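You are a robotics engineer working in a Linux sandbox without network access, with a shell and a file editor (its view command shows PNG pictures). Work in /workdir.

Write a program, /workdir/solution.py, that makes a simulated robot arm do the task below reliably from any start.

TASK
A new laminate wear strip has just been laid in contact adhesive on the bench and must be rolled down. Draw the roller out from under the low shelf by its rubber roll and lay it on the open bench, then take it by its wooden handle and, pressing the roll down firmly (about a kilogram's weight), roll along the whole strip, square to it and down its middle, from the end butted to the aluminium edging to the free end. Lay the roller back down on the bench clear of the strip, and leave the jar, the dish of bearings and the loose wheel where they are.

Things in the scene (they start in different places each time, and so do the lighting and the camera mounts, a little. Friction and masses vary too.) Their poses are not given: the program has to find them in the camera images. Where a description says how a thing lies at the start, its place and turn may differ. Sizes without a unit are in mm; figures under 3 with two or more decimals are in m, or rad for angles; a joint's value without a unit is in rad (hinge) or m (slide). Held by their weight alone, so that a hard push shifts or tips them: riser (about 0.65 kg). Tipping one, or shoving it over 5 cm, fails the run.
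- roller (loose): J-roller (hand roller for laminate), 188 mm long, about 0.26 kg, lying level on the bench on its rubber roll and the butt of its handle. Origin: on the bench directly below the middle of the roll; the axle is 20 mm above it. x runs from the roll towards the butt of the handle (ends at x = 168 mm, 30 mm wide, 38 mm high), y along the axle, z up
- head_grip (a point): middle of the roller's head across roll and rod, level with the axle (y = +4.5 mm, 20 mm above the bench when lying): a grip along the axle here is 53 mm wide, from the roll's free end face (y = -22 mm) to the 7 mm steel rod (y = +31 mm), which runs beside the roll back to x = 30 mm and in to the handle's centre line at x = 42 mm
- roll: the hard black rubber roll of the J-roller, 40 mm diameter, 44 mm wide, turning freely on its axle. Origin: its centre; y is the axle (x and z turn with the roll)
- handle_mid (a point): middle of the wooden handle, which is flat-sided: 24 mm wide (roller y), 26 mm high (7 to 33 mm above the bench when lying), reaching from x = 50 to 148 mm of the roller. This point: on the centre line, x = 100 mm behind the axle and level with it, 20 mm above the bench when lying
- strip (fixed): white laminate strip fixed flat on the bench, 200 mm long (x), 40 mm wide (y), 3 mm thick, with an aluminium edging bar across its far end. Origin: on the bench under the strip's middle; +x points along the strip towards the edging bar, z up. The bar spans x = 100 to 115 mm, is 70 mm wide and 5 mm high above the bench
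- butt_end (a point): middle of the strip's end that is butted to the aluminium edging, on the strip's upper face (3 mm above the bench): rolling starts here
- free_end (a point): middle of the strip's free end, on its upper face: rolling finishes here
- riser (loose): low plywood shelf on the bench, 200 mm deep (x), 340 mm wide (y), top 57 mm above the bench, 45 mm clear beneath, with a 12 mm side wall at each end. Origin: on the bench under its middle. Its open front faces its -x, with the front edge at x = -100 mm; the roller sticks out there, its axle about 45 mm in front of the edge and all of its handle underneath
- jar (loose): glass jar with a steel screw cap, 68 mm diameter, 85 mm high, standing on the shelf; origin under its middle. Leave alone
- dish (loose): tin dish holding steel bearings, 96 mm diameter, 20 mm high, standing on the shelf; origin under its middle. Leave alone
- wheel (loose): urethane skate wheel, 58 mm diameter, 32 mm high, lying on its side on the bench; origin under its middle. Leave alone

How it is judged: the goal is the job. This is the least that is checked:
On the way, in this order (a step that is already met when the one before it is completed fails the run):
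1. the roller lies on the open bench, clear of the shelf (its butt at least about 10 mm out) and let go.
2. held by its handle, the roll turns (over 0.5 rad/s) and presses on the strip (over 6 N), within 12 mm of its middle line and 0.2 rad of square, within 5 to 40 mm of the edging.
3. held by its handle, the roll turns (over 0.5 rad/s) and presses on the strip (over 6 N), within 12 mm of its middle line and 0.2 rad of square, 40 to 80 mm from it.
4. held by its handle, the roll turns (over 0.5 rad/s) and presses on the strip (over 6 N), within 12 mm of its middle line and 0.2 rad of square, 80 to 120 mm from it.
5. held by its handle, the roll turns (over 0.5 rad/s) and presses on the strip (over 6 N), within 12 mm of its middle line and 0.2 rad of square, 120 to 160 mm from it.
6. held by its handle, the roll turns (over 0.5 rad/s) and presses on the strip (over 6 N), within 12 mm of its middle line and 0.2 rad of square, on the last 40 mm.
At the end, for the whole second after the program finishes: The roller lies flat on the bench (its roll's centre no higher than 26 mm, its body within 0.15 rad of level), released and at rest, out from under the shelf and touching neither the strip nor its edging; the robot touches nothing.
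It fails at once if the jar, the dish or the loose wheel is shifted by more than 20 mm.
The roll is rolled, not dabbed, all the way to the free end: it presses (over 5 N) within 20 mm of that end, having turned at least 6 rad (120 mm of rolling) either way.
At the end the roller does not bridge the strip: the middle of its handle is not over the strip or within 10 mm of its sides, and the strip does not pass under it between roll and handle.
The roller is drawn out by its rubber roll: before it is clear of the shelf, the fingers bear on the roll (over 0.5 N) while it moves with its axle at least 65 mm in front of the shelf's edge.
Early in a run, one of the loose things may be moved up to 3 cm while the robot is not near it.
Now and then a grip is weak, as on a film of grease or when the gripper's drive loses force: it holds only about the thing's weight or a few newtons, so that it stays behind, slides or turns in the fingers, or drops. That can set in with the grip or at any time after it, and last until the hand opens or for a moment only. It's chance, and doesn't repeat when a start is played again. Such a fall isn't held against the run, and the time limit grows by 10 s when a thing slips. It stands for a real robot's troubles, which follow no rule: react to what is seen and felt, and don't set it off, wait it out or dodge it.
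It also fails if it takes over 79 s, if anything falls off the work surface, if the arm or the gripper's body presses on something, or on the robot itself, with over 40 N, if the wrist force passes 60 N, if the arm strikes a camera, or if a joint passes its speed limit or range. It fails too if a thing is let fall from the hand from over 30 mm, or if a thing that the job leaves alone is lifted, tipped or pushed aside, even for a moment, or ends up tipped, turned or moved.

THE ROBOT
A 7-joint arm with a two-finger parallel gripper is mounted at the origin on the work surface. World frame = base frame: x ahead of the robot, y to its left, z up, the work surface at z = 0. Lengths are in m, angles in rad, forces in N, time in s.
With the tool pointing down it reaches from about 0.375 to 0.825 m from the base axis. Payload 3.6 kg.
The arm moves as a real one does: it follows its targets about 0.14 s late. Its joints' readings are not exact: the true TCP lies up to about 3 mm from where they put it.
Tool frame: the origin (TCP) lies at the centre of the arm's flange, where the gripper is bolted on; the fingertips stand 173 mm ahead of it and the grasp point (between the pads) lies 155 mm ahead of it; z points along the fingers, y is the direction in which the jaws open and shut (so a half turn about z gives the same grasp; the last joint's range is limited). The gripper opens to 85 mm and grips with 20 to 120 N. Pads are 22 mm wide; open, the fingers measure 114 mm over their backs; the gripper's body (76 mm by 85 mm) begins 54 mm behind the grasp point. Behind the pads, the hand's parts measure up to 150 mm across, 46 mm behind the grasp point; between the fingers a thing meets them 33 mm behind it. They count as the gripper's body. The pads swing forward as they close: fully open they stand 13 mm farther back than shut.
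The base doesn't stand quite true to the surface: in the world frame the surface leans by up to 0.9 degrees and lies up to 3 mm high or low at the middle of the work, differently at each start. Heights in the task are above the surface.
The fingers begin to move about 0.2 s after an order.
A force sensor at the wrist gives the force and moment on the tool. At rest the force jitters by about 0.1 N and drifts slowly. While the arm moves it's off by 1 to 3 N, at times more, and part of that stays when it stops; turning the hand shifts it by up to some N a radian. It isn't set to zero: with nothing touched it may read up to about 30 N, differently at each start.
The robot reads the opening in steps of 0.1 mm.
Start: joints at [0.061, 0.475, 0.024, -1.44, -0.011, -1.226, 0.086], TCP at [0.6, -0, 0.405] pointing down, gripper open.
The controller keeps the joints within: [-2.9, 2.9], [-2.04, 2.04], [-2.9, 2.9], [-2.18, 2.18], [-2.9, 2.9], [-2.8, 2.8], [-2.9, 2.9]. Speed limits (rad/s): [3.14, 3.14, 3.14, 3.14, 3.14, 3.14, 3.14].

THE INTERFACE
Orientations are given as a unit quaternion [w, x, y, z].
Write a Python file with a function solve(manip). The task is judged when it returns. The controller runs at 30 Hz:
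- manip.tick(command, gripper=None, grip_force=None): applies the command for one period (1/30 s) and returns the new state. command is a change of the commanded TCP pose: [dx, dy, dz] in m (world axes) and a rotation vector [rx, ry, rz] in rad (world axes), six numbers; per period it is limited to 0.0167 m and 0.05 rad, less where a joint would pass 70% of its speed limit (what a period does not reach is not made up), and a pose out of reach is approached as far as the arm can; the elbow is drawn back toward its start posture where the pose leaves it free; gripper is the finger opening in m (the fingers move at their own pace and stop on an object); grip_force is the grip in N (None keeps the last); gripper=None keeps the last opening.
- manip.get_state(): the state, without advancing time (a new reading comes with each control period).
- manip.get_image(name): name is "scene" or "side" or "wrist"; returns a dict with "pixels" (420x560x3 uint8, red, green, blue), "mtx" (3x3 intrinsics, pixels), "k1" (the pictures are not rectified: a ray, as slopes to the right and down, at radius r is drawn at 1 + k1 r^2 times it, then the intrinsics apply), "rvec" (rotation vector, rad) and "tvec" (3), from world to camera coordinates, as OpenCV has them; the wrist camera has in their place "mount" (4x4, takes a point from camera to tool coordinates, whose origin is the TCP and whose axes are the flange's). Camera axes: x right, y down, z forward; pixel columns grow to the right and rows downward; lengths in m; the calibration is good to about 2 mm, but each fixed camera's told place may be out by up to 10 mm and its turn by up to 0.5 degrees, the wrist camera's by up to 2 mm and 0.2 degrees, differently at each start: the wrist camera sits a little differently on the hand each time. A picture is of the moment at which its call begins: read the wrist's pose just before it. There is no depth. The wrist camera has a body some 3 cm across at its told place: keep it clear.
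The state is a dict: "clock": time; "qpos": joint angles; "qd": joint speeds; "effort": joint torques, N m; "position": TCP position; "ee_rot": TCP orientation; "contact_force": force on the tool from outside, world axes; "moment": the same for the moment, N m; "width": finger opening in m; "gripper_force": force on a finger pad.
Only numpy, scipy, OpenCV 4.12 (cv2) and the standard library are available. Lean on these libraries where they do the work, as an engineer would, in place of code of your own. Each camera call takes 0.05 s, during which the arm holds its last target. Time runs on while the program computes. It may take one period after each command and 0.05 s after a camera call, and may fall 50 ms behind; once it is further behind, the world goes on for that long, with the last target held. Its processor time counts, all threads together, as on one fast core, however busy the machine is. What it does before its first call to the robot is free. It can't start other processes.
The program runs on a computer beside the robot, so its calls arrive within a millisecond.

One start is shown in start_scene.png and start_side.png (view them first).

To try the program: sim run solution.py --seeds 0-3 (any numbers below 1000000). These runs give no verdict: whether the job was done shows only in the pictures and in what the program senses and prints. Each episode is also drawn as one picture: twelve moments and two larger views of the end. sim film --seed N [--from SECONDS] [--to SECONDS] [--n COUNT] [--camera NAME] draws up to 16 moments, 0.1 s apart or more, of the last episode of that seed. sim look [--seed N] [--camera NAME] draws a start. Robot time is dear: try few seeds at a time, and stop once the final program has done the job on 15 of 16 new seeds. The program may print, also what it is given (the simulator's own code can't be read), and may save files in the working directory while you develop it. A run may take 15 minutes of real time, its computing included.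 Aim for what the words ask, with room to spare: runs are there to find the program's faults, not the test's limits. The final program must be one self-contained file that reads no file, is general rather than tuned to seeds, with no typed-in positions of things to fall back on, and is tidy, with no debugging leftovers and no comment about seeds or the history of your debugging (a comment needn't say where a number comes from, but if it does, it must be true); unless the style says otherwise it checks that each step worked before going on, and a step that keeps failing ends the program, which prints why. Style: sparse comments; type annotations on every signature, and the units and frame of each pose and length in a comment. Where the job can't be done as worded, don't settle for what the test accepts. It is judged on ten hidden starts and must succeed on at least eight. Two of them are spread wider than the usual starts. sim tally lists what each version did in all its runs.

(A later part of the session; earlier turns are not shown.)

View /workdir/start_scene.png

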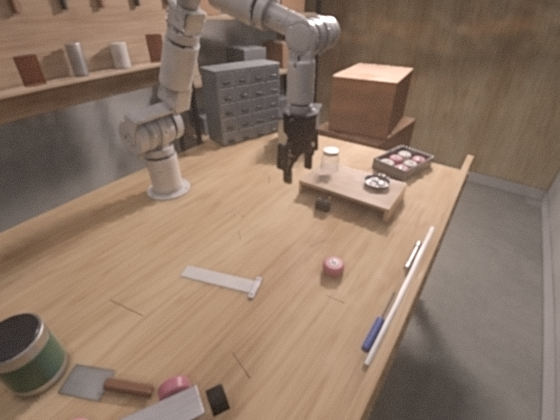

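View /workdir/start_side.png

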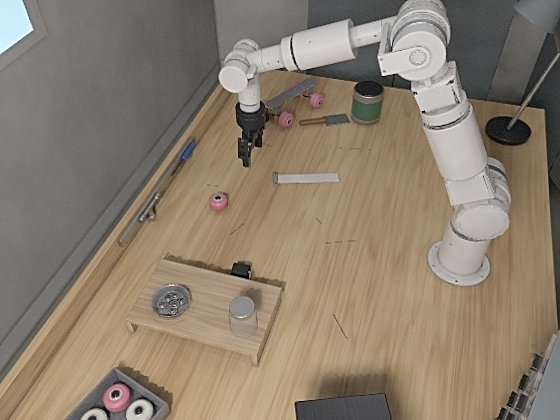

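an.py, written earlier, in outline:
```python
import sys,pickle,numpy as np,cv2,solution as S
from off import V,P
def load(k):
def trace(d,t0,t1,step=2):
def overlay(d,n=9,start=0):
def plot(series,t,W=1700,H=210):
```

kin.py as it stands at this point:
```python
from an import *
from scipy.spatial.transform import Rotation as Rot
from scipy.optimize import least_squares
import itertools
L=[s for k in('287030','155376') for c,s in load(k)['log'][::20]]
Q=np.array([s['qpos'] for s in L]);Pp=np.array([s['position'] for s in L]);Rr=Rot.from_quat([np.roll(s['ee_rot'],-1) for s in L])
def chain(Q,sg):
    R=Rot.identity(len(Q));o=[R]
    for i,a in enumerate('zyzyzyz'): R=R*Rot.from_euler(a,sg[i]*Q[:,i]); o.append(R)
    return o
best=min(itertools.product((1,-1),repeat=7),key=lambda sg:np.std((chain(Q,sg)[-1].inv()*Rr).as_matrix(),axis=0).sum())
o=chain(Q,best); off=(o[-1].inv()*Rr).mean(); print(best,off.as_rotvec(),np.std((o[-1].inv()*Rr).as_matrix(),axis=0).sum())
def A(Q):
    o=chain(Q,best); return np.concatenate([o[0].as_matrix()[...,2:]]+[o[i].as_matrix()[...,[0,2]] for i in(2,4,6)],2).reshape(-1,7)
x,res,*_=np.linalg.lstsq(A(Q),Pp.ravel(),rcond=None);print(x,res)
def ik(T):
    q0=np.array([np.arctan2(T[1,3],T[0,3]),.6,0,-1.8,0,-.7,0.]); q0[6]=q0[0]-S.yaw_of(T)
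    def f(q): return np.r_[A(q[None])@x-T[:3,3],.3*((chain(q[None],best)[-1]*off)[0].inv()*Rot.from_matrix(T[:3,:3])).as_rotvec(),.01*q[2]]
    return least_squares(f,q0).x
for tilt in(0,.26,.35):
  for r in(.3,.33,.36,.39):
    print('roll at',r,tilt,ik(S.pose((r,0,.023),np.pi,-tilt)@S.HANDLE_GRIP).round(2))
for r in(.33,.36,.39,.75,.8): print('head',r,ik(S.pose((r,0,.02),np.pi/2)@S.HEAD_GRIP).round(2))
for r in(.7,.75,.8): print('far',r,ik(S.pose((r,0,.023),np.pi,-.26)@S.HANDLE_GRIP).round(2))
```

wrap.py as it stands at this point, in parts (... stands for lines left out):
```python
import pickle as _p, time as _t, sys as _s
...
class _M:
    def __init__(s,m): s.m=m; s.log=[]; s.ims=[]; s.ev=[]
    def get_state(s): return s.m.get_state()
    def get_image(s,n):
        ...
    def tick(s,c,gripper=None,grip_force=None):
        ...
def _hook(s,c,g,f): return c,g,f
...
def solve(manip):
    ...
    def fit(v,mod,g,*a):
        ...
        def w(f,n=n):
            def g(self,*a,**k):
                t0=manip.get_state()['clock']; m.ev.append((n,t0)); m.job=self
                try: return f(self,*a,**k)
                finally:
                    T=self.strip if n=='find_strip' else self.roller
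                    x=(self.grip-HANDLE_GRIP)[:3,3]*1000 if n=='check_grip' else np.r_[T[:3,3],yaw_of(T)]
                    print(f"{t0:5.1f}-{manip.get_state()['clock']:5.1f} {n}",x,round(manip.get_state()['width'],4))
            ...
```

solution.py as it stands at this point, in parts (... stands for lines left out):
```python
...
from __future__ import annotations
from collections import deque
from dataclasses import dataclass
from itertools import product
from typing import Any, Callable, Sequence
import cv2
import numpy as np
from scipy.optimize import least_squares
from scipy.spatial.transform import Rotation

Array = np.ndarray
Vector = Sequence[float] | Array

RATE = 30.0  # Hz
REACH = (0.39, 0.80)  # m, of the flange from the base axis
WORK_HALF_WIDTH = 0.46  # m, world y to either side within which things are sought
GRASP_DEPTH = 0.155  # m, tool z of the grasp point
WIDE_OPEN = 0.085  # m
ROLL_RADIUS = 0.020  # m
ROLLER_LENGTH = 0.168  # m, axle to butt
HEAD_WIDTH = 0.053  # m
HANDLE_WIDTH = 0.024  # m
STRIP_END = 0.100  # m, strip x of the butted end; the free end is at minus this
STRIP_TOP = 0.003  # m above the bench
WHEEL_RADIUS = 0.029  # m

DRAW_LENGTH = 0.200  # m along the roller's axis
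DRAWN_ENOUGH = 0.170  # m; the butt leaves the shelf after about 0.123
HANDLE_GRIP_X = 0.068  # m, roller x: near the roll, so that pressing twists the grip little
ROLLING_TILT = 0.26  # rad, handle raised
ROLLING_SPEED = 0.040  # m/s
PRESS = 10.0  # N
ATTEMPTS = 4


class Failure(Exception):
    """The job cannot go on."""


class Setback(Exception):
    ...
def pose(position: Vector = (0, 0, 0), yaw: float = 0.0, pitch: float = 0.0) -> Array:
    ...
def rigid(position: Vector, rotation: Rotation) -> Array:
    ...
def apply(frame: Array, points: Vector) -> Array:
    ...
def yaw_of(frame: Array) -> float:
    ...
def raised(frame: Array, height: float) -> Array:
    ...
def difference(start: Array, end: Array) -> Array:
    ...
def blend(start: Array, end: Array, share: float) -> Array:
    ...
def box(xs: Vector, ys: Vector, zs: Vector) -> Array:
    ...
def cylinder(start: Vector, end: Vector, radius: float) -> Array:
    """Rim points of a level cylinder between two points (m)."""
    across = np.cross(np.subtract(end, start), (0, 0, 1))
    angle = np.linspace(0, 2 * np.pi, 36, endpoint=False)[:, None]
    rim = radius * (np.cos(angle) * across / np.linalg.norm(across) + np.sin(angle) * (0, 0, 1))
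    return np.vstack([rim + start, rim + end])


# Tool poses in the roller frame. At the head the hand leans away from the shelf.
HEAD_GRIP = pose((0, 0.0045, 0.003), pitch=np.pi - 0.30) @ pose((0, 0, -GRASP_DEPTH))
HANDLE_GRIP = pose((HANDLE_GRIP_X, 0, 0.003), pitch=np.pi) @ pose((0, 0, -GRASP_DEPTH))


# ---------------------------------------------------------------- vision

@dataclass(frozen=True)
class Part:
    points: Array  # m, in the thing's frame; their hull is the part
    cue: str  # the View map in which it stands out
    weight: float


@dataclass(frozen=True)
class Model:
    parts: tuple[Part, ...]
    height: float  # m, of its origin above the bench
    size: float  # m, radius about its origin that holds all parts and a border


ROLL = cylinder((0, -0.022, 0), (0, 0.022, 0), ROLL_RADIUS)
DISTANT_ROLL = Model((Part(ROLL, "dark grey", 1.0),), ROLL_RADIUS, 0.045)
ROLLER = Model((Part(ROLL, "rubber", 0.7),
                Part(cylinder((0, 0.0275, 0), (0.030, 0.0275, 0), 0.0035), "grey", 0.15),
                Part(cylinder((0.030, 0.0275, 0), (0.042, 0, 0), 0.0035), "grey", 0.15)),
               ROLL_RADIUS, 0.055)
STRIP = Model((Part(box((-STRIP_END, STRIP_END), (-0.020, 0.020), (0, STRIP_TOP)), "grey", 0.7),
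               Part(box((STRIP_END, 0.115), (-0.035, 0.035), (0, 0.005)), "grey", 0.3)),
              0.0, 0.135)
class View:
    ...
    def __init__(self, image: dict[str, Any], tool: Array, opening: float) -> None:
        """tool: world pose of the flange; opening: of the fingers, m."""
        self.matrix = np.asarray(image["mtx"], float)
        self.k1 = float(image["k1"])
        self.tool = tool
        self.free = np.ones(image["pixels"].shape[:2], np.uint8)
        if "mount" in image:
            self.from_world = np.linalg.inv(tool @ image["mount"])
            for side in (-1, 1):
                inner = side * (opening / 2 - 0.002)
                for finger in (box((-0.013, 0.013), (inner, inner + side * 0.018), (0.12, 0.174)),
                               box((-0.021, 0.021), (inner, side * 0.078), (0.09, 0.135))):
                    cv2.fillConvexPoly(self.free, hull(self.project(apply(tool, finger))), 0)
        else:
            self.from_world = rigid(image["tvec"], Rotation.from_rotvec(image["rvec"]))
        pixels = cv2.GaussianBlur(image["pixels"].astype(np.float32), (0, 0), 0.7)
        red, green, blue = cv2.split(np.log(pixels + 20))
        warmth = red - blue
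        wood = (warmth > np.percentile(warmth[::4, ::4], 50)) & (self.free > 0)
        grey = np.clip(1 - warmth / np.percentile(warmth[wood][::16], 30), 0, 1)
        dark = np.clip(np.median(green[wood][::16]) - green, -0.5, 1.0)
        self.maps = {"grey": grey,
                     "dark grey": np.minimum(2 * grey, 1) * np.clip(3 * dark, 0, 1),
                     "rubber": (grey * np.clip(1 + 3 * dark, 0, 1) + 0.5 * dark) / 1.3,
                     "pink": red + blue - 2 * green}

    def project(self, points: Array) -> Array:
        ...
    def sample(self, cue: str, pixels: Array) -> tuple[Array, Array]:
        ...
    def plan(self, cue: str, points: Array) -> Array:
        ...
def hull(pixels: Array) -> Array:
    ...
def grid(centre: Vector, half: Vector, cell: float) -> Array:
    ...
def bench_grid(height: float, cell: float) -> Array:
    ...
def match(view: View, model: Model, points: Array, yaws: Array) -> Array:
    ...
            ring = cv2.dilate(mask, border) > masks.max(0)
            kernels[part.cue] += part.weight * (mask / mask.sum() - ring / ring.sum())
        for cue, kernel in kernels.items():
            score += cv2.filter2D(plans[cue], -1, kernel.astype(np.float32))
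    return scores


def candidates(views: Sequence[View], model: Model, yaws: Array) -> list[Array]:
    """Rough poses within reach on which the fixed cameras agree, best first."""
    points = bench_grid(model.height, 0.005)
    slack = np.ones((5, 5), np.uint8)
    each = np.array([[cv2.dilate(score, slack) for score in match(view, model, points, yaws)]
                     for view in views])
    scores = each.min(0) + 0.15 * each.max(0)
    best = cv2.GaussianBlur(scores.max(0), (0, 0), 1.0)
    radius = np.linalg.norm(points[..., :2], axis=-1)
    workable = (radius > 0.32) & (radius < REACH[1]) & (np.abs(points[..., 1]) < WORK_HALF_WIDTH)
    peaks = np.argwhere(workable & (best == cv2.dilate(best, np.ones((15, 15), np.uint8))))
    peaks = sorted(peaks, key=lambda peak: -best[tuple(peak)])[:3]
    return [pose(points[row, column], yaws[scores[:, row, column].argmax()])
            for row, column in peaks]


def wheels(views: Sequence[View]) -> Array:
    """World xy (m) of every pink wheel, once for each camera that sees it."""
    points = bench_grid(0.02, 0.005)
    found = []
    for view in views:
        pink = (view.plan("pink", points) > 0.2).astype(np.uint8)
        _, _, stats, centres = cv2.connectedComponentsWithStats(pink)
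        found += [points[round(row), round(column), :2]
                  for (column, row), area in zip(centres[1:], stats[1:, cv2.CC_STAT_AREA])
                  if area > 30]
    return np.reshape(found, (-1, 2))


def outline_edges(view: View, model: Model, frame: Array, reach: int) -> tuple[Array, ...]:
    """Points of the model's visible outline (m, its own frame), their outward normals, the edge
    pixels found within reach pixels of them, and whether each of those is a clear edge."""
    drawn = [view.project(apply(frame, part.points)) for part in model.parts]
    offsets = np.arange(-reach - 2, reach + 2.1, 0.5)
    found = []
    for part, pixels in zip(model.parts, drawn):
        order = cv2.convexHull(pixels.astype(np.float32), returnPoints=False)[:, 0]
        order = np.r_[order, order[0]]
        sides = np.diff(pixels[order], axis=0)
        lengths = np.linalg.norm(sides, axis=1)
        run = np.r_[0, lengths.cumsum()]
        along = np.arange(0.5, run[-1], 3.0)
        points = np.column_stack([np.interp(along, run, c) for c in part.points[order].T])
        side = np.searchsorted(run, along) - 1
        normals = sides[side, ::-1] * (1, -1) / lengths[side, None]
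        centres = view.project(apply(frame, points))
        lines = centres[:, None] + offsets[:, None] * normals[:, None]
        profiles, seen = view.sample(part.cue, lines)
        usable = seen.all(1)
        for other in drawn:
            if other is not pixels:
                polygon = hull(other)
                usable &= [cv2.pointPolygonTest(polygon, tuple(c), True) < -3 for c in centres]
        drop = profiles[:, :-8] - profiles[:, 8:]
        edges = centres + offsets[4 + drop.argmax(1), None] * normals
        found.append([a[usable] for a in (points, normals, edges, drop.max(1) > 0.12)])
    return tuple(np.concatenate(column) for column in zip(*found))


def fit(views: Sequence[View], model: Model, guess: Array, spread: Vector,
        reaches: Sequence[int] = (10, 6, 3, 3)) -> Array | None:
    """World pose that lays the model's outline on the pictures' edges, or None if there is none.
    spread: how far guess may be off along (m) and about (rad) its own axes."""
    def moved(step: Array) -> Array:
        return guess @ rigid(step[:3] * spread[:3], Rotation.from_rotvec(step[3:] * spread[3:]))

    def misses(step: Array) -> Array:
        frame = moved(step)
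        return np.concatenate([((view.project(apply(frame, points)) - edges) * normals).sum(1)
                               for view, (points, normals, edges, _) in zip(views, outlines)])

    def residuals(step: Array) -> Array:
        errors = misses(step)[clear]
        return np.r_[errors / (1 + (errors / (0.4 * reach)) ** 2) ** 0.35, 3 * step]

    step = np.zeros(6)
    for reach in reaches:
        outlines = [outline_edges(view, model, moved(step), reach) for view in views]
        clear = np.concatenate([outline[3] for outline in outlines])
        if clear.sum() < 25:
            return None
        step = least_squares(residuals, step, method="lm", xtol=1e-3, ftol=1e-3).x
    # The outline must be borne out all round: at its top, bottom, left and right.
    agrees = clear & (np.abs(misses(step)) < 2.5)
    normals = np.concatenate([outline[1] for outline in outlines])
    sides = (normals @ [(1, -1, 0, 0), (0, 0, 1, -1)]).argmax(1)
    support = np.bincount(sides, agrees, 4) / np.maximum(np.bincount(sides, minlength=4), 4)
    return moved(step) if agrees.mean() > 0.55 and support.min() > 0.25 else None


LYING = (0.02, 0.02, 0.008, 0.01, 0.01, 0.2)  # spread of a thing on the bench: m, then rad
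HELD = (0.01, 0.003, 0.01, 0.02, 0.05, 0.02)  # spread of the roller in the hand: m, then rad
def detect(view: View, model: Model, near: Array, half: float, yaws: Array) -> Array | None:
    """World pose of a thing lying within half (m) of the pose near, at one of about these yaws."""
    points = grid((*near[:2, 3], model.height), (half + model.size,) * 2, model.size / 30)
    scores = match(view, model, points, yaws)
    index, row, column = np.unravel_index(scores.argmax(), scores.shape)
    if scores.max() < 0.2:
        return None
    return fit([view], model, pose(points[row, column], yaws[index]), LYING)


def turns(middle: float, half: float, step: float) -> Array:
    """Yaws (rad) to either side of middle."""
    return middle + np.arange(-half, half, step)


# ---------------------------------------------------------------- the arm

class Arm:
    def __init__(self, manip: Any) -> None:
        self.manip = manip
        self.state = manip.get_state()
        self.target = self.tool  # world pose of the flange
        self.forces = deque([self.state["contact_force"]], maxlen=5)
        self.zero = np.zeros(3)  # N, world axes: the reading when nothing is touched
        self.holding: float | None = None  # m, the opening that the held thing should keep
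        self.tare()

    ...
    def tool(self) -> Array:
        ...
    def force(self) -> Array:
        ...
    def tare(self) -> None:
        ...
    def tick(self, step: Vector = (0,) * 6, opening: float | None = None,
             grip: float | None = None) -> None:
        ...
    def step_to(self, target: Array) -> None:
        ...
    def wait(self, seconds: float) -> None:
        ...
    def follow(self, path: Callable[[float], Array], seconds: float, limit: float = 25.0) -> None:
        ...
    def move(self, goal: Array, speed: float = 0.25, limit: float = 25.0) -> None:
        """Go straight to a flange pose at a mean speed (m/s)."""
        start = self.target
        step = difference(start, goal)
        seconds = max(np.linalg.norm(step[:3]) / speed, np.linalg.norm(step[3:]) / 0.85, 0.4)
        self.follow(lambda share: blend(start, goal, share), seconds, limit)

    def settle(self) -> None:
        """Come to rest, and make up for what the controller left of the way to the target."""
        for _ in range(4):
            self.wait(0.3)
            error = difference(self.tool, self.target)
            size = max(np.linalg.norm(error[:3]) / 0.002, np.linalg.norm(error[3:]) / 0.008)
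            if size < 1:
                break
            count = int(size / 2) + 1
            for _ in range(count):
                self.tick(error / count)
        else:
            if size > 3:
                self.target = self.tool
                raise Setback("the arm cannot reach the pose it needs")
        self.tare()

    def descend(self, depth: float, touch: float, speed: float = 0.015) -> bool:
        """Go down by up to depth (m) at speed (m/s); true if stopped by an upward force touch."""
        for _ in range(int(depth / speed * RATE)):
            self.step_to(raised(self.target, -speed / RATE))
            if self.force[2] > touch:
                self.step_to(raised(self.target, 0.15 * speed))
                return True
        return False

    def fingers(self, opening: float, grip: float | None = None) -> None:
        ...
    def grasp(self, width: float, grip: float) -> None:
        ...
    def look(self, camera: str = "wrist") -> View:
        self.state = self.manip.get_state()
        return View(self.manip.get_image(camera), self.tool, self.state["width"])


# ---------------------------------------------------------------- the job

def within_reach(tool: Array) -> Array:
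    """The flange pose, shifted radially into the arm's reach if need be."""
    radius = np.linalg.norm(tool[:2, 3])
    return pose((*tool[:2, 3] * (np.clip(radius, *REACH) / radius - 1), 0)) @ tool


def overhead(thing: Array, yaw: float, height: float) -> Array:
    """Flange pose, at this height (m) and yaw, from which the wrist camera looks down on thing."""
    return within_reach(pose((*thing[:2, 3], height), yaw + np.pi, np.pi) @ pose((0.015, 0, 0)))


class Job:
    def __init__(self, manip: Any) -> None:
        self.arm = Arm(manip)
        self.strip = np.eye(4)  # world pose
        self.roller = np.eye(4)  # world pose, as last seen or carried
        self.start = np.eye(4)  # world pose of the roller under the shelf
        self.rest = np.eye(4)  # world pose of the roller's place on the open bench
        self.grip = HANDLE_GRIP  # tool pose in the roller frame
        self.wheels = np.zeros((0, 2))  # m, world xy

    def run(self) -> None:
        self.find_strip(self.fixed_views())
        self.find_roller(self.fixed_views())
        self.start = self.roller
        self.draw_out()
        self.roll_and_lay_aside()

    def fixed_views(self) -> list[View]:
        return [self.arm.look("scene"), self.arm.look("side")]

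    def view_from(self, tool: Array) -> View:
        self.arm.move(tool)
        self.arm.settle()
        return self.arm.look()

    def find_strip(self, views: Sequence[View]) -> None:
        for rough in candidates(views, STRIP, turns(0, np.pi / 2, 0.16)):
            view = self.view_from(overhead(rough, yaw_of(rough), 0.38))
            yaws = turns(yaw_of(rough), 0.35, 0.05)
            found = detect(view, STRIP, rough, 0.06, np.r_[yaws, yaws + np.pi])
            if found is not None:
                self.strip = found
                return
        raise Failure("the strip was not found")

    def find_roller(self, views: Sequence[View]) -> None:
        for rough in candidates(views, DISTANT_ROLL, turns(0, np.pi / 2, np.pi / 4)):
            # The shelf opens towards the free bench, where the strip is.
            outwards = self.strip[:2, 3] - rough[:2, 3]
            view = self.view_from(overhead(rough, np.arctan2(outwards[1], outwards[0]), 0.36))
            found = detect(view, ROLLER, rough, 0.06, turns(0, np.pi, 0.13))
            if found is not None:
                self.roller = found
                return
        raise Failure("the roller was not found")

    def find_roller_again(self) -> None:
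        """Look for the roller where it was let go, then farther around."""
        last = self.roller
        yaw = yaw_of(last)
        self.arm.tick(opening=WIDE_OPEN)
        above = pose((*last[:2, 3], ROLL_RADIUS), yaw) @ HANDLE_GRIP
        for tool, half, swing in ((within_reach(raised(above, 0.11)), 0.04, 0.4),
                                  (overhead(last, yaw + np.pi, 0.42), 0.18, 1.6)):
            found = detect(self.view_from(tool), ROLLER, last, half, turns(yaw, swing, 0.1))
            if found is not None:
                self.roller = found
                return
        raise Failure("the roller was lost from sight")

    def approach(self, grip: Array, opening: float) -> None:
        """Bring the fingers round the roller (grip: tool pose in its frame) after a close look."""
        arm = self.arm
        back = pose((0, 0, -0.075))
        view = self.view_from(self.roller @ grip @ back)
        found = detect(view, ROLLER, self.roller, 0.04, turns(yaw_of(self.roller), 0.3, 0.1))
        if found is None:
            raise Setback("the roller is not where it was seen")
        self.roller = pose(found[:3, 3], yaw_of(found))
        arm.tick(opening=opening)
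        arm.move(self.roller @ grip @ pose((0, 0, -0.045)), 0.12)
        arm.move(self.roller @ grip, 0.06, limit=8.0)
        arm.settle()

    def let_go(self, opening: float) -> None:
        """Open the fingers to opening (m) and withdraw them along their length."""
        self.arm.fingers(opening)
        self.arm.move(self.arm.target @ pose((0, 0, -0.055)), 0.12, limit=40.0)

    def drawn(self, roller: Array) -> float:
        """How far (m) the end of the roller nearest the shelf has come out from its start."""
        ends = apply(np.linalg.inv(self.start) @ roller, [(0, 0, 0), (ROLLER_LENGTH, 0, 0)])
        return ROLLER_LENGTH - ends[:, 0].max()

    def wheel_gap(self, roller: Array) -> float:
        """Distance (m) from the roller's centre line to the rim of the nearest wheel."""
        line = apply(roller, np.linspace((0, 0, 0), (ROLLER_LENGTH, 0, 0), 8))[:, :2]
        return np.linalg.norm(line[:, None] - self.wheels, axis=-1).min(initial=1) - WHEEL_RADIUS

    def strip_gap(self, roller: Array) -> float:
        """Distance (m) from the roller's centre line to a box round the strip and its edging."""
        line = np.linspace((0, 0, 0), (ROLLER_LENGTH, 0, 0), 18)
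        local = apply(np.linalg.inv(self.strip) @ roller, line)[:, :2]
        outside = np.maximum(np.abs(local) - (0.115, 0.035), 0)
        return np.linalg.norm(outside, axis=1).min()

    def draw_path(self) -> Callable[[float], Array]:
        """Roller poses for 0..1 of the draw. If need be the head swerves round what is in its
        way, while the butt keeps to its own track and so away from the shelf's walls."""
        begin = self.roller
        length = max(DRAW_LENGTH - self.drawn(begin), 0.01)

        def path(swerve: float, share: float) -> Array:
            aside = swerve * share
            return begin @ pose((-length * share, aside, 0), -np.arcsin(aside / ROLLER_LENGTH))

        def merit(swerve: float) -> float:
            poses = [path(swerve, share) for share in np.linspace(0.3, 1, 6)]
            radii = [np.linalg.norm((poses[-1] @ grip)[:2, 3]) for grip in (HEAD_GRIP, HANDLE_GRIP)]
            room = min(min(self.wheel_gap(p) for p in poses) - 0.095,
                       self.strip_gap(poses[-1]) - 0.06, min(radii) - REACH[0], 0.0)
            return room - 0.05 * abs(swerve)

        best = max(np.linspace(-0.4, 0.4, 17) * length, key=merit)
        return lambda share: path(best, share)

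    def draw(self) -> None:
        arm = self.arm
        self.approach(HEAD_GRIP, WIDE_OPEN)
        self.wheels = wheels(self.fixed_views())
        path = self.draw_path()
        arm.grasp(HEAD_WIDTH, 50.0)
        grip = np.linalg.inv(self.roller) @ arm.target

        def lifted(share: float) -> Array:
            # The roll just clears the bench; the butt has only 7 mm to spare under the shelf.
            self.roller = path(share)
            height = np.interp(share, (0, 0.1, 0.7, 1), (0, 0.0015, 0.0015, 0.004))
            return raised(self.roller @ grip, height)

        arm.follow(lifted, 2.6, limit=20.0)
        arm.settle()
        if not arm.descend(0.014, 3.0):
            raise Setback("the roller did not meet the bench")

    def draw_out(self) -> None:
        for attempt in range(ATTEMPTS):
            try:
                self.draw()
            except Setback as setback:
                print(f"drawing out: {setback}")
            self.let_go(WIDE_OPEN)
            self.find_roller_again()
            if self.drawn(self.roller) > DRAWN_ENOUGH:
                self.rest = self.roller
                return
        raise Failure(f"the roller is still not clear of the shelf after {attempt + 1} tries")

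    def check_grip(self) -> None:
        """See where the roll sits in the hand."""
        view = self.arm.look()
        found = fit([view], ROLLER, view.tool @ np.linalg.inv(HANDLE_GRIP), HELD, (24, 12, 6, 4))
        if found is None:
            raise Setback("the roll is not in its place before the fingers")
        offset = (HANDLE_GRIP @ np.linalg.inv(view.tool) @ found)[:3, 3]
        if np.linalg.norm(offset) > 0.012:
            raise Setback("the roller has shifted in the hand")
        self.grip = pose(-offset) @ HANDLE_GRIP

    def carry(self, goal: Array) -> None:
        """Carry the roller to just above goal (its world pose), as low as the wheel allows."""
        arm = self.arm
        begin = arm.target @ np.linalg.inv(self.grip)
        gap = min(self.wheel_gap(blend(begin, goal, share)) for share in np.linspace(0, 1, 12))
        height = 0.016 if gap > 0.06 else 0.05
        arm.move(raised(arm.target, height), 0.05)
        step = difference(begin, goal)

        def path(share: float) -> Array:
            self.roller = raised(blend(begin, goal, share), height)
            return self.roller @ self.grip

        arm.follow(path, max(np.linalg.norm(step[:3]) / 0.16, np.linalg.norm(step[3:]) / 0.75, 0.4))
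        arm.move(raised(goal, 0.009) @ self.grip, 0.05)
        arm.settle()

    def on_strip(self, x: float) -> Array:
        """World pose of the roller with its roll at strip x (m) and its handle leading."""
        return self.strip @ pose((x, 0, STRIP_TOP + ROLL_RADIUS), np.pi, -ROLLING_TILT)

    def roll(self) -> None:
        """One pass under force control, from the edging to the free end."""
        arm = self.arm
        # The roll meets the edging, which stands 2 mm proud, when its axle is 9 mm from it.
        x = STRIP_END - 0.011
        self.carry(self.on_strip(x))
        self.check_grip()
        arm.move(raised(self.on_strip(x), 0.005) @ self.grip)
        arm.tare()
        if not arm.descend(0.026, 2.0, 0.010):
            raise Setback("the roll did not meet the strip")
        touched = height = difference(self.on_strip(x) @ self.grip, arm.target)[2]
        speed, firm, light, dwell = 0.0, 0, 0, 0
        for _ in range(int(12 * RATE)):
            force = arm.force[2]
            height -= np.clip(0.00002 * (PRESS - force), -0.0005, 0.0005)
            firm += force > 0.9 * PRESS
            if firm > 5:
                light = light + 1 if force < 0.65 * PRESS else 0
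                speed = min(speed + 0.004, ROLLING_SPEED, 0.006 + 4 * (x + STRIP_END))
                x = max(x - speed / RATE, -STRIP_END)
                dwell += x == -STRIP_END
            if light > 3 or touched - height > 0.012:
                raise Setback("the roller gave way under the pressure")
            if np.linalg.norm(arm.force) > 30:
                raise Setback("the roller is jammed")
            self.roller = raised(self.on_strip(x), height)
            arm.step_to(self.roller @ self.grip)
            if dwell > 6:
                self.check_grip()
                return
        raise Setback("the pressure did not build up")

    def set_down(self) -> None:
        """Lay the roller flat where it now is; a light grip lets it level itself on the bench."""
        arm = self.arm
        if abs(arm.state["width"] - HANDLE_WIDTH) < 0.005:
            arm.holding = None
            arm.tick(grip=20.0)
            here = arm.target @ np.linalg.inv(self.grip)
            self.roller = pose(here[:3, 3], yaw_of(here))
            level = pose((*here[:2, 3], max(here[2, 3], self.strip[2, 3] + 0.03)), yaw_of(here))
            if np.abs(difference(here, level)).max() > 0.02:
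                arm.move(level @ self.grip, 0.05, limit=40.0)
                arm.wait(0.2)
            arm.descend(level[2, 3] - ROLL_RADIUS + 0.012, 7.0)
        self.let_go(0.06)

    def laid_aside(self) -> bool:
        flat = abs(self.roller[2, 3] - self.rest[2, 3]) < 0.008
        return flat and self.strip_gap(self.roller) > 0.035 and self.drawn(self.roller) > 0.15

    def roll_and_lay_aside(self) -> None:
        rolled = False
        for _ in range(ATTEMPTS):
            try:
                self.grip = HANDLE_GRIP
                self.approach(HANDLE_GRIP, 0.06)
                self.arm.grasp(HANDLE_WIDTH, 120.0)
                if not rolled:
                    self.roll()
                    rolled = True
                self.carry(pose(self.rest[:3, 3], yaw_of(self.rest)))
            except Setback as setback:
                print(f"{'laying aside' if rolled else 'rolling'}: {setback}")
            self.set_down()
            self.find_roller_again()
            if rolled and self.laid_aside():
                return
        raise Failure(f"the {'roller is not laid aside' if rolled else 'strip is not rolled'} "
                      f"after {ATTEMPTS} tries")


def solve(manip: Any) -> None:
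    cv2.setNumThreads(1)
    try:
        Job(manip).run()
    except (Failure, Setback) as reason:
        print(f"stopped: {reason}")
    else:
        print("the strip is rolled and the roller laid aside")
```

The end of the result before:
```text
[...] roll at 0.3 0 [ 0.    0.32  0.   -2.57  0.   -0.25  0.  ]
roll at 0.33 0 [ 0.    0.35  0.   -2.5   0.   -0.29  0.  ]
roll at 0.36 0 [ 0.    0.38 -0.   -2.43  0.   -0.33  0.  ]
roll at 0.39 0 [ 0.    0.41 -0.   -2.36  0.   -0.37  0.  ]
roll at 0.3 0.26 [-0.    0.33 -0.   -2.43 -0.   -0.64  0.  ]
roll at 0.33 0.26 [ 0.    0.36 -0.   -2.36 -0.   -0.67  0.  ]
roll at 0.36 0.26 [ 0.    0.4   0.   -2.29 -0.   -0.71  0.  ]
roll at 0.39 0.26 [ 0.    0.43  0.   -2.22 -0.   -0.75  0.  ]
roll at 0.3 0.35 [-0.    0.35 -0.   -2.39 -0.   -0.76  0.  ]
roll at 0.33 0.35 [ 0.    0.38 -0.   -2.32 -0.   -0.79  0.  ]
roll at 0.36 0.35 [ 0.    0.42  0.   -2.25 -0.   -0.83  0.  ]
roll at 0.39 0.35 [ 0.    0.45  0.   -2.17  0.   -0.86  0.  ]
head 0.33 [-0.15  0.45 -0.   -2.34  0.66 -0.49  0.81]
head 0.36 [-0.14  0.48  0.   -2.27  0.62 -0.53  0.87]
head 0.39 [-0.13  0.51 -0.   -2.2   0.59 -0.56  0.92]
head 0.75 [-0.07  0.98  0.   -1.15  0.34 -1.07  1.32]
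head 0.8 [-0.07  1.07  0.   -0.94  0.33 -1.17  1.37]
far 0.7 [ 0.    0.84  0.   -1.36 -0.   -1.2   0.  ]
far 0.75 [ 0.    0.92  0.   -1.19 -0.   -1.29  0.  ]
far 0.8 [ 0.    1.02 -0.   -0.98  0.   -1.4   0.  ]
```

```bash
cd /workdir; sed -i 's/return np.concatenate(\[o\[0\].*$/return np.concatenate([r.as_matrix() for r in o],2).reshape(-1,24)/; s/rcond=None/rcond=1e-6/; s/print(x,res)/print(x.reshape(8,3),np.abs(A(Q)@x-Pp.ravel()).max())/' kin.py; python3 kin.py
```

```text
(1, 1, 1, -1, 1, -1, 1) [0.    0.    3.141] 1.7080669450255614e-15
[[ 0.     0.     0.124]
 [-0.     0.035  0.124]
 [ 0.     0.035  0.244]
 [-0.    -0.03   0.244]
 [ 0.    -0.03   0.198]
 [-0.    -0.028  0.198]
 [ 0.    -0.028  0.072]
 [ 0.     0.     0.072]] 1.3322676295501878e-15
roll at 0.3 0 [ 0.2   0.31 -0.   -2.63 -0.   -0.19  0.2 ]
roll at 0.33 0 [ 0.18  0.34 -0.   -2.56  0.   -0.24  0.18]
roll at 0.36 0 [ 0.16  0.37  0.   -2.49 -0.   -0.29  0.16]
roll at 0.39 0 [ 0.14  0.4  -0.   -2.41 -0.   -0.33  0.14]
roll at 0.3 0.26 [ 0.15  0.37  0.   -2.42  0.07 -0.61  0.09]
roll at 0.33 0.26 [ 0.13  0.4   0.   -2.35  0.06 -0.65  0.08]
roll at 0.36 0.26 [ 0.12  0.43  0.   -2.27  0.05 -0.69  0.08]
roll at 0.39 0.26 [ 0.11  0.47 -0.   -2.2   0.04 -0.74  0.08]
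roll at 0.3 0.35 [ 0.13  0.4  -0.   -2.35  0.07 -0.73  0.08]
roll at 0.33 0.35 [ 0.12  0.43 -0.   -2.28  0.06 -0.77  0.07]
roll at 0.36 0.35 [ 0.11  0.47  0.   -2.2   0.05 -0.82  0.07]
roll at 0.39 0.35 [ 0.11  0.5  -0.   -2.13  0.05 -0.86  0.07]
head 0.33 [-0.16  0.46 -0.   -2.3   0.62 -0.52  0.85]
head 0.36 [-0.14  0.48  0.   -2.23  0.59 -0.55  0.9 ]
head 0.39 [-0.13  0.51 -0.   -2.16  0.56 -0.59  0.96]
head 0.75 [-0.06  1.    0.   -1.07  0.33 -1.11  1.36]
head 0.8 [-0.06  1.1  -0.   -0.84  0.32 -1.23  1.4 ]
far 0.7 [ 0.06  0.9   0.   -1.26  0.02 -1.24  0.06]
far 0.75 [ 0.06  0.99  0.   -1.06  0.02 -1.35  0.05]
far 0.8 [ 0.06  1.11 -0.   -0.8   0.01 -1.49  0.05]
```

```bash
cd /workdir; python3 - <<'E'
s=open('solution.py').read()
def R(a,b):
    global s
    assert s.count(a)==1,(a,s.count(a)); s=s.replace(a,b)
def B(a,b,new):
    global s
    i=s.index(a); j=s.index(b,i); s=s[:i]+new+s[j:]
R('''REACH = (0.39, 0.80)  # m, of the flange from the base axis
''','''HOME = (0.6, 0.0, 0.405)  # m, world: the controller's first target for the flange, pointing down
SHOULDER = (0.0, 0.0, 0.248)  # m, world
WRIST = (0.0, 0.0, -0.144)  # m, tool frame: where the wrist's axes meet
SPAN = (0.425, 0.86)  # m, shoulder to wrist with the elbow most bent and nearly straight
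WORK_RADII = (0.32, 0.80)  # m from the base axis within which things are sought
''')
R("(radius > 0.32) & (radius < REACH[1]) & (np.abs(points[..., 1]) < WORK_HALF_WIDTH)",
  "((radius > WORK_RADII[0]) & (radius < WORK_RADII[1])\n                & (np.abs(points[..., 1]) < WORK_HALF_WIDTH))")
B("DRAW_LENGTH =","HANDLE_GRIP_X",'''DRAWN_ENOUGH = 0.150  # m; the butt leaves the shelf after about 0.123
''')
R("ROLLING_TILT = 0.26","ROLLING_TILT = 0.22")
B("# Tool poses in the roller frame.","# ------",'''def head_grip(lean: float) -> Array:
    """Tool pose in the roller frame for a grip along the axle, leaning away from the butt."""
    return pose((0, 0.0045, 0.003), pitch=np.pi - lean) @ pose((0, 0, -GRASP_DEPTH))


def handle_grip(lean: float) -> Array:
    """Tool pose in the roller frame for a grip across the handle, leaning towards the roll."""
    return pose((HANDLE_GRIP_X, 0, 0.004), pitch=np.pi - lean) @ pose((0, 0, -GRASP_DEPTH))


def reach_room(tool: Array) -> float:
    """By how much (m) a flange pose lies inside the arm's reach; negative if outside."""
    span = np.linalg.norm(apply(tool, WRIST) - SHOULDER)
    return min(span - SPAN[0], SPAN[1] - span)


def within_reach(tool: Array) -> Array:
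    """The flange pose, shifted radially into the arm's reach if need be."""
    wrist = apply(tool, WRIST) - SHOULDER
    radius = np.linalg.norm(wrist[:2])
    limits = np.sqrt(np.maximum((np.array(SPAN) + (0.015, -0.015)) ** 2 - wrist[2] ** 2, 0))
    return pose((*wrist[:2] * (np.clip(radius, *limits) / radius - 1), 0)) @ tool


def best_grip(grip: Callable[[float], Array], leans: Array, rollers: Sequence[Array]) -> Array:
    """The grip that best keeps these world poses of the roller in reach; early leans win ties."""
    return max(map(grip, leans),
               key=lambda tool: min(0.015, *(reach_room(roller @ tool) for roller in rollers)))


''')
R('''    size: float  # m, radius about its origin that holds all parts and a border
''','''    size: float  # m, radius about its origin that holds all parts and a border
    sides: int = 3  # of its outline's four sides, how many must show in a picture
''')
R("              0.0, 0.135)","              0.0, 0.135, sides=4)")
R('''    # The outline must be borne out all round: at its top, bottom, left and right.
''','')
R("agrees.mean() > 0.55 and support.min() > 0.25","agrees.mean() > 0.5 and (support > 0.3).sum() >= model.sides")
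R("drop.max(1) > 0.12","drop.max(1) > 0.1")
R("box((-0.021, 0.021), (inner, side * 0.078), (0.09, 0.135))","box((-0.021, 0.021), (inner, side * 0.078), (0.09, 0.135)),\n                               box((-0.021, 0.021), (inner, side * 0.008), (0.09, 0.112))")
B("    index, row, column = np.unravel_index(scores.argmax()","def turns",'''    best = scores.max(0)
    for row, column in peaks(best, best > 0.15):
        guess = pose(points[row, column], yaws[scores[:, row, column].argmax()])
        found = fit([view], model, guess, LYING)
        if found is not None:
            return found
    return None


''')
B("    peaks = np.argwhere(","def wheels",'''    return [pose(points[row, column], yaws[scores[:, row, column].argmax()])
            for row, column in peaks(best, workable)]


''')
R("def candidates(",'''def peaks(score: Array, allowed: Array) -> list[Array]:
    """Row and column of the three highest local maxima, highest first."""
    found = np.argwhere(allowed & (score == cv2.dilate(score, np.ones((15, 15), np.uint8))))
    return sorted(found, key=lambda peak: -score[tuple(peak)])[:3]


def candidates(''')
R("self.target = self.tool  # world pose of the flange","self.target = pose(HOME, np.pi, np.pi)  # world pose of the flange")
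B("    def settle(","    def descend",'''    def settle(self, tolerance: float = 0.002) -> None:
        """Wait until the flange stays within tolerance (m) of the target, then tare.
        Joint friction takes up to a second to give; an error that outlasts it is made up for."""
        for _ in range(2):
            errors = deque(maxlen=15)
            close = 0
            for _ in range(40):
                self.tick()
                errors.append(difference(self.tool, self.target))
                close = close + 1 if np.linalg.norm(errors[-1] * ERROR_SCALE) < tolerance else 0
                if close > 4:
                    self.tare()
                    return
            error = np.mean(errors, axis=0)
            if np.linalg.norm(error * ERROR_SCALE) < 0.005:
                self.tare()
                return
            for _ in range(10):
                self.tick(error / 10)
        self.wait(0.4)
        self.target = self.tool
        raise Setback("the arm cannot reach the pose it needs")

''')
R("class Arm:","ERROR_SCALE = np.array([1, 1, 1, 0.15, 0.15, 0.15])  # weighs a pose error's m and rad as m\n\n\nclass Arm:")
B("def within_reach(tool: Array) -> Array:\n    \"\"\"The flange pose, shifted radially into the arm's reach if need be.\"\"\"\n    radius","def overhead","")
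B("class Job:","def solve(",'''class Job:
    def __init__(self, manip: Any) -> None:
        self.arm = Arm(manip)
        self.strip = np.eye(4)  # world pose
        self.roller = np.eye(4)  # world pose, as last seen or carried
        self.start = np.eye(4)  # world pose of the roller under the shelf
        self.grip = np.eye(4)  # tool pose in the roller frame, as planned
        self.shift = np.zeros(3)  # m, roller frame: how far the roll sits off that plan
        self.wheels = np.zeros((0, 2))  # m, world xy

    def run(self) -> None:
        self.find_strip()
        self.find_roller()
        self.start = self.roller
        self.draw_out()
        self.roll_and_lay_aside()

    # Looking

    def fixed_views(self) -> list[View]:
        """Pictures from both fixed cameras; every place where they show a wheel is kept clear."""
        views = [self.arm.look("scene"), self.arm.look("side")]
        self.wheels = np.vstack([self.wheels, wheels(views)])
        return views

    def view_from(self, tool: Array) -> View:
        self.arm.move(within_reach(tool))
        self.arm.settle(0.004)
        return self.arm.look()

    def find_strip(self) -> None:
        for rough in candidates(self.fixed_views(), STRIP, turns(0, np.pi / 2, 0.16)):
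            view = self.view_from(overhead(rough, yaw_of(rough), 0.38))
            yaws = turns(yaw_of(rough), 0.35, 0.05)
            found = detect(view, STRIP, rough, 0.06, np.r_[yaws, yaws + np.pi])
            if found is not None:
                self.strip = pose(found[:3, 3], yaw_of(found))
                return
        raise Failure("the strip was not found")

    def find_roller(self) -> None:
        for rough in candidates(self.fixed_views(), DISTANT_ROLL, turns(0, np.pi / 2, np.pi / 4)):
            # With the camera on the strip's side of the roll, the shelf hides nothing of the head.
            outwards = self.strip[:2, 3] - rough[:2, 3]
            yaw = np.clip(np.arctan2(outwards[1], outwards[0]), -np.pi / 2, np.pi / 2)
            view = self.view_from(overhead(rough, yaw, 0.36))
            found = detect(view, ROLLER, rough, 0.06, turns(0, np.pi, 0.13))
            if found is not None:
                self.roller = pose(found[:3, 3], yaw_of(found))
                return
        raise Failure("the roller was not found")

    def find_roller_again(self) -> None:
        """Look for the roller where it was let go, then farther round, then everywhere."""
        last, yaw = self.roller, yaw_of(self.roller)
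        grip = self.choose_handle_grip() if self.drawn(last) > DRAWN_ENOUGH else head_grip(0.2)
        close = pose((*last[:2, 3], ROLL_RADIUS), yaw) @ grip @ pose((0, 0, -0.11))
        self.arm.tick(opening=WIDE_OPEN)
        for tool, half, swing in ((close, 0.04, 0.5), (overhead(last, yaw + np.pi, 0.40), 0.15, 1.6)):
            found = detect(self.view_from(tool), ROLLER, last, half, turns(yaw, swing, 0.1))
            if found is not None:
                self.roller = pose(found[:3, 3], yaw_of(found))
                return
        self.find_roller()

    def check_grip(self) -> None:
        """See where the roll sits in the hand."""
        view = self.arm.look()
        planned = view.tool @ np.linalg.inv(self.grip)
        found = fit([view], ROLLER, planned @ pose(self.shift), HELD, (24, 12, 6, 4))
        if found is None:
            raise Setback("the roll is not in its place before the fingers")
        shift = (np.linalg.inv(planned) @ found)[:3, 3]
        if np.linalg.norm(shift) > 0.011:
            raise Setback("the roller has shifted in the hand")
        self.shift = shift

    # Planning

    def drawn(self, roller: Array) -> float:
        """How far (m) the end of the roller nearest the shelf has come out from its start."""
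        ends = apply(np.linalg.inv(self.start) @ roller, CENTRE_LINE)
        return ROLLER_LENGTH - ends[:, 0].max()

    def wheel_gap(self, roller: Array) -> float:
        """Distance (m) from the roller's centre line to the rim of the nearest wheel."""
        line = apply(roller, CENTRE_LINE)[:, None, :2]
        return np.linalg.norm(line - self.wheels, axis=-1).min(initial=1) - WHEEL_RADIUS

    def strip_gap(self, roller: Array) -> float:
        """Distance (m) from the roller's centre line to the strip or its edging."""
        line = apply(np.linalg.inv(self.strip) @ roller, CENTRE_LINE)
        return min(np.linalg.norm((line - line.clip(part.points.min(0), part.points.max(0)))[:, :2],
                                  axis=1).min() for part in STRIP.parts)

    def on_strip(self, x: float, tilt: float = ROLLING_TILT) -> Array:
        """World pose of the roller with its roll at strip x (m) and its handle leading."""
        return self.strip @ pose((x, 0, STRIP_TOP + ROLL_RADIUS), np.pi, -tilt)

    def choose_handle_grip(self) -> Array:
        """A grip with which the roller can be picked up, rolled, and laid down at the free end."""
        rollers = (self.roller, self.on_strip(STRIP_END), self.on_strip(-STRIP_END, 0.0))
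        return best_grip(handle_grip, np.arange(0.1, 0.56, 0.05), rollers)

    def draw_path(self) -> Callable[[float], Array]:
        """World poses of the roller for 0..1 of the draw. If need be the head swerves, while
        the butt keeps to its own track and so away from the shelf's walls."""
        begin = self.roller
        done = self.drawn(begin)
        next_grips = [handle_grip(0.1), handle_grip(0.4)]

        def path(total: float, swerve: float, share: float) -> Array:
            along = max(total - done, 0.02) * share
            yaw = -np.arcsin(swerve * along / ROLLER_LENGTH)
            return begin @ pose((-along, swerve * along, 0), yaw)

        def merit(total: float, swerve: float) -> float:
            poses = [path(total, swerve, share) for share in (0.25, 0.5, 0.75, 1)]
            reach = min([reach_room(p @ self.grip) for p in poses]
                        + [reach_room(poses[-1] @ grip) for grip in next_grips])
            rooms = (2 * (reach - 0.015), min(map(self.wheel_gap, poses)) - 0.075,
                     self.strip_gap(poses[-1]) - 0.055)
            return np.minimum(rooms, 0).sum() - 0.01 * abs(swerve) + 0.2 * total

        plan = max(product((0.20, 0.18, 0.16), np.linspace(-0.7, 0.7, 15)), key=lambda p: merit(*p))
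        return lambda share: path(*plan, share)

    def resting_place(self) -> Array:
        """World pose for the roller on the free bench between the strip and the shelf."""
        side = np.sign(apply(np.linalg.inv(self.strip), self.start[:3, 3])[1])
        places = [self.strip @ pose((x, side * y, ROLL_RADIUS), np.pi + turn)
                  for turn in (0, -side * 0.4, side * 0.4) for y in (0.11, 0.085, 0.14)
                  for x in (0.04, 0.0, 0.08, -0.04, 0.12)]
        return max(places, key=lambda p: min(
            0.0, reach_room(p @ self.grip) - 0.015, self.wheel_gap(p) - 0.09,
            self.strip_gap(p) - 0.06, self.drawn(p) - 0.22))

    # Moving

    def approach(self, opening: float) -> None:
        """After a close look, bring the fingers, this far open (m), round the roller."""
        arm = self.arm
        self.shift = np.zeros(3)
        view = self.view_from(self.roller @ self.grip @ pose((0, 0, -0.075)))
        found = detect(view, ROLLER, self.roller, 0.04, turns(yaw_of(self.roller), 0.3, 0.1))
        if found is None:
            raise Setback("the roller is not where it was seen")
        self.roller = pose(found[:3, 3], yaw_of(found))
        arm.tick(opening=opening)
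        arm.move(self.roller @ self.grip @ pose((0, 0, -0.05)), 0.1)
        arm.move(self.roller @ self.grip, 0.055, limit=8.0)
        arm.settle()

    def let_go(self, opening: float) -> None:
        """Open the fingers to opening (m) and withdraw them along their length."""
        self.arm.fingers(opening)
        self.arm.move(self.arm.target @ pose((0, 0, -0.055)), 0.1, limit=40.0)
        self.arm.tare()

    def draw(self) -> None:
        arm = self.arm
        self.grip = best_grip(head_grip, np.arange(0.25, -0.11, -0.05), [self.roller])
        self.approach(WIDE_OPEN)
        self.fixed_views()
        path = self.draw_path()
        arm.grasp(HEAD_WIDTH, 50.0)
        held = np.linalg.inv(self.roller) @ arm.target

        def lifted(share: float) -> Array:
            # The roll just clears the bench; the butt has only 7 mm to spare under the shelf.
            self.roller = path(share)
            height = np.interp(share, (0, 0.1, 0.7, 1), (0, 0.0015, 0.0015, 0.003))
            return raised(self.roller @ held, height)

        arm.follow(lifted, 2.6, limit=20.0)
        arm.wait(0.3)
        if not arm.descend(0.016, 1.5):
            raise Setback("the roller did not meet the bench")

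    def draw_out(self) -> None:
        for _ in range(ATTEMPTS):
            try:
                self.draw()
            except Setback as setback:
                print(f"drawing out: {setback}")
            self.let_go(WIDE_OPEN)
            self.find_roller_again()
            if self.drawn(self.roller) > DRAWN_ENOUGH and self.strip_gap(self.roller) > 0.025:
                return
        raise Failure(f"the roller is not out on the open bench after {ATTEMPTS} tries")

    def hand_for(self, roller: Array) -> Array:
        """World pose of the flange that gives the held roller this world pose."""
        return roller @ pose(-self.shift) @ self.grip

    def held_roller(self) -> Array:
        """World pose of the held roller once the arm is at its target."""
        return self.arm.target @ np.linalg.inv(self.hand_for(np.eye(4)))

    def carry(self, goal: Array) -> None:
        """Carry the roller to just above goal (its world pose), as low as the wheel allows."""
        arm = self.arm
        begin = self.held_roller()
        gap = min(self.wheel_gap(blend(begin, goal, share)) for share in np.linspace(0, 1, 12))
        height = 0.016 if gap > 0.05 else 0.05
        arm.move(raised(arm.target, height), 0.05)
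        self.check_grip()
        begin, end = arm.target, self.hand_for(raised(goal, height))
        step = difference(begin, end)

        def path(share: float) -> Array:
            self.roller = self.held_roller()
            tool = blend(begin, end, share)
            return blend(tool, within_reach(tool), min(1, 8 * share, 8 * (1 - share)))

        arm.follow(path, max(np.linalg.norm(step[:3]) / 0.15, np.linalg.norm(step[3:]) / 0.7, 0.4))
        arm.move(self.hand_for(raised(goal, 0.008)), 0.05)
        arm.settle()
        self.check_grip()

    def roll(self) -> None:
        """One pass under force control, from the edging to the free end."""
        arm = self.arm
        # The roll meets the edging, which stands 2 mm proud, when its axle is 9 mm from it.
        x = first = STRIP_END - 0.010
        self.carry(self.on_strip(x))
        arm.move(self.hand_for(raised(self.on_strip(x), 0.005)))
        if not arm.descend(0.024, 2.0, 0.010):
            raise Setback("the roll did not meet the strip")
        held = self.hand_for(np.eye(4))
        height = difference(self.on_strip(x) @ held, arm.target)[2]
        level = arm.tool[2, 3]
        firm = light = dwell = 0
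        for _ in range(int(14 * RATE)):
            force = arm.force[2]
            height -= np.clip(PRESS_GAIN * (PRESS - force), -0.012, 0.012) / RATE
            firm += force > 0.9 * PRESS
            if firm > 4:
                light = light + 1 if force < 0.65 * PRESS else 0
                # A slow start: the joints that reverse stick at first, which jolts the force.
                speed = np.interp(x, (-STRIP_END, -STRIP_END + 0.008, first - 0.02, first - 0.01),
                                  (0.008, ROLLING_SPEED, ROLLING_SPEED, 0.011))
                x = max(x - speed / RATE, -STRIP_END)
                dwell += x == -STRIP_END
            if light > 3 or level - arm.tool[2, 3] > 0.009:
                raise Setback("the roller gave way under the pressure")
            if np.linalg.norm(arm.force) > 30:
                raise Setback("the roller is jammed")
            self.roller = raised(self.on_strip(x), height)
            arm.step_to(self.roller @ held)
            if dwell > 8:
                self.check_grip()
                self.strip = raised(self.strip, height)
                return
        raise Setback("the pressure did not build up")

    def set_down(self) -> None:
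        """Lay the roller flat where it now is; a light grip lets it level itself on the bench."""
        arm = self.arm
        if abs(arm.state["width"] - HANDLE_WIDTH) < 0.005:
            arm.holding = None
            arm.tick(opening=0.0, grip=20.0)
            here = self.held_roller()
            self.roller = pose(here[:3, 3], yaw_of(here))
            if abs(here[2, 0]) > 0.02:
                arm.move(self.hand_for(raised(self.roller, 0.008)), 0.04, limit=40.0)
                arm.wait(0.2)
            if not arm.descend(arm.target[2, 3] - self.hand_for(pose())[2, 3], 4.0):
                print("setting down: the bench was not felt")
        self.let_go(0.06)

    def laid_aside(self) -> bool:
        flat = abs(self.roller[2, 3] - self.strip[2, 3] - ROLL_RADIUS) < 0.012
        return flat and self.strip_gap(self.roller) > 0.04 and self.drawn(self.roller) > DRAWN_ENOUGH

    def roll_and_lay_aside(self) -> None:
        rolled = False
        for _ in range(ATTEMPTS):
            try:
                self.grip = self.choose_handle_grip()
                self.fixed_views()
                self.approach(0.06)
                self.arm.grasp(HANDLE_WIDTH, 120.0)
                if not rolled:
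                    self.roll()
                    rolled = True
                self.carry(self.resting_place())
            except Setback as setback:
                print(f"{'laying aside' if rolled else 'rolling'}: {setback}")
            self.set_down()
            self.find_roller_again()
            if rolled and self.laid_aside():
                return
        raise Failure(f"the {'roller is not laid aside' if rolled else 'strip is not rolled'} "
                      f"after {ATTEMPTS} tries")


''')
R("return within_reach(pose((*thing[:2, 3], height), yaw + np.pi, np.pi) @ pose((0.015, 0, 0)))","return pose((*thing[:2, 3], height), yaw + np.pi, np.pi) @ pose((0.015, 0, 0))")
R("ATTEMPTS = 4","PRESS_GAIN = 0.001  # m/s of descent for each N that is lacking\nATTEMPTS = 4")
R("HEAD_WIDTH =","CENTRE_LINE = np.linspace((0, 0, 0), (ROLLER_LENGTH, 0, 0), 15)  # m, roller frame\nHEAD_WIDTH =")
open('solution.py','w').write(s)
E
sed -i "s/x=(self.grip-HANDLE_GRIP)\[:3,3\]\*1000 if/x=np.r_[self.shift*1000,self.grip[0,2]] if/" wrap.py
cat > refit.py <<'E'
from an import *
import glob
for f in sorted(glob.glob('d/run*')):
    d=pickle.load(open(f,'rb')); out=[]
    for i,name,g,r,a in d['fits']:
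        n=S.fit([V(d['ims'][i])],getattr(S,name),g,*a)
        out.append(('-' if r is None else '+')+('-' if n is None else '+'))
    print(f[-10:-4],*out)
E
python3 refit.py
cat solution.py wrap.py > dev.py; sim run dev.py --seeds 1-3
```

```text
139629 +- ++ ++ ++ ++ ++ ++ ++ ++ ++
330122 +- ++ ++ ++ ++ ++ ++ ++ ++ ++ ++ ++ ++ ++ ++ ++
287030 ++ ++ ++ ++ ++ ++ ++ ++
155376 ++ ++ ++ ++ ++ ++ -+ -+ --
seed 1: ran (34.72 s, 0.13 s of it while the program computed)
  peaks (forces smoothed over 0.04 s; joint_speed as a share of its limit): {'wrist_N': 19.37, 'joint_speed': 0.58}
  printed:
      0.0-  1.6 find_strip [ 0.5231 -0.2678  0.0034  0.32  ] 0.0855
      1.6-  4.2 find_roller [0.5051 0.1637 0.0108 1.5504] 0.0855
      4.2- 11.2 draw [ 0.4973 -0.0361  0.0172  1.5313] 0.0513
     12.3- 13.2 find_roller_again [ 0.5012 -0.0374  0.0151  1.5579] 0.0851
     16.9- 16.9 check_grip [-0.9645 -1.0557  2.146   0.0998] 0.0224
     20.2- 20.2 check_grip [-1.8769 -1.6213  0.4501  0.0998] 0.0221
     16.4- 20.2 carry [ 0.6086 -0.2394  0.0424 -2.8223] 0.0221
     28.6- 28.6 check_grip [-2.2514 -1.799   0.6776  0.0998] 0.0221
     16.4- 28.6 roll [ 0.4282 -0.2993  0.0236 -2.8215] 0.0221
     29.0- 29.1 check_grip [-2.2608 -1.8529 -0.1596  0.0998] 0.0221
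     30.7- 30.8 check_grip [-2.0816 -1.6287  0.1518  0.0998] 0.0221
     28.6- 30.8 carry [ 0.5262 -0.1512  0.0366 -2.8215] 0.0221
     30.8- 32.7 set_down [ 0.5264 -0.1511  0.0289 -2.8215] 0.0599
     32.7- 33.4 find_roller_again [ 0.5259 -0.1507  0.0152 -2.8176] 0.0851
    the strip is rolled and the roller laid aside
    /workdir/d/run_1799215003674160153.pkl
seed 2: ran (34.15 s, 0.13 s of it while the program computed)
  peaks (forces smoothed over 0.04 s; joint_speed as a share of its limit): {'wrist_N': 18.91, 'joint_speed': 0.53}
  printed:
      0.0-  1.5 find_strip [ 0.5335 -0.271  -0.002  -0.281 ] 0.0855
      1.5-  3.8 find_roller [0.3885 0.175  0.0182 1.3066] 0.0855
      3.8- 11.1 draw [ 0.4725 -0.0552  0.018   2.2936] 0.0512
     12.2- 13.0 find_roller_again [ 0.4732 -0.0548  0.0129  2.2935] 0.0851
     16.7- 16.8 check_grip [-0.9048  0.4559  2.5438  0.0998] 0.0224
     19.8- 19.9 check_grip [-0.9931  0.1724  2.6227  0.0998] 0.0224
     16.3- 19.9 carry [ 0.6199 -0.2959  0.037   2.8602] 0.0224
     27.9- 28.0 check_grip [-1.082   0.1164  3.6447  0.0998] 0.0224
     16.3- 28.0 roll [ 0.4374 -0.2433  0.0191  2.8606] 0.0224
     28.4- 28.4 check_grip [-0.978   0.1002  2.5498  0.0998] 0.0224
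     30.1- 30.1 check_grip [-0.6426  0.1728  2.2636  0.0998] 0.0224
     28.0- 30.1 carry [ 0.602  -0.1766  0.0321  2.8606] 0.0224
     30.1- 32.1 set_down [ 0.6021 -0.1764  0.0238  2.8606] 0.0599
     32.1- 32.9 find_roller_again [ 0.6011 -0.1766  0.0099  2.8673] 0.0851
    the strip is rolled and the roller laid aside
    /workdir/d/run_1799215003958822527.pkl
seed 3: ran (33.65 s, 0.13 s of it while the program computed)
  peaks (forces smoothed over 0.04 s; joint_speed as a share of its limit): {'wrist_N': 16.4, 'joint_speed': 0.59}
  printed:
      0.0-  1.3 find_strip [ 0.5444 -0.2017 -0.0014  0.0641] 0.0855
      1.3-  3.7 find_roller [0.4444 0.2731 0.0145 1.4355] 0.0855
      3.7- 10.7 draw [0.4572 0.0695 0.0151 1.6762] 0.051
     11.8- 12.7 find_roller_again [0.4585 0.0683 0.0114 1.6648] 0.0851
     16.5- 16.6 check_grip [-1.4919 -0.4929  2.098   0.0998] 0.0224
     19.8- 19.8 check_grip [-1.7886 -0.6037  2.8421  0.0998] 0.0224
     16.1- 19.8 carry [ 0.6341 -0.1958  0.0376 -3.0783] 0.0224
     27.7- 27.8 check_grip [-1.6999 -0.8656  3.0084  0.0998] 0.0224
     16.1- 27.8 roll [ 0.4446 -0.2081  0.0177 -3.0775] 0.0224
     28.2- 28.2 check_grip [-1.6878 -0.8275  2.1738  0.0998] 0.0224
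     29.8- 29.9 check_grip [-1.4632 -0.6467  2.2451  0.0998] 0.0224
     27.8- 29.9 carry [ 0.5769 -0.0897  0.0307 -3.0775] 0.0224
     29.9- 31.6 set_down [ 0.577  -0.0896  0.0228 -3.0775] 0.0599
     31.6- 32.4 find_roller_again [ 0.5768 -0.0898  0.0109 -3.0678] 0.0851
    the strip is rolled and the roller laid aside
    /workdir/d/run_1799215004744008658.pkl
seed 1 drawn, picture: /workdir/pics/film_26_1.png
seed 2 drawn, picture: /workdir/pics/film_26_2.png
seed 3 drawn, picture: /workdir/pics/film_26_3.png
3 run
```

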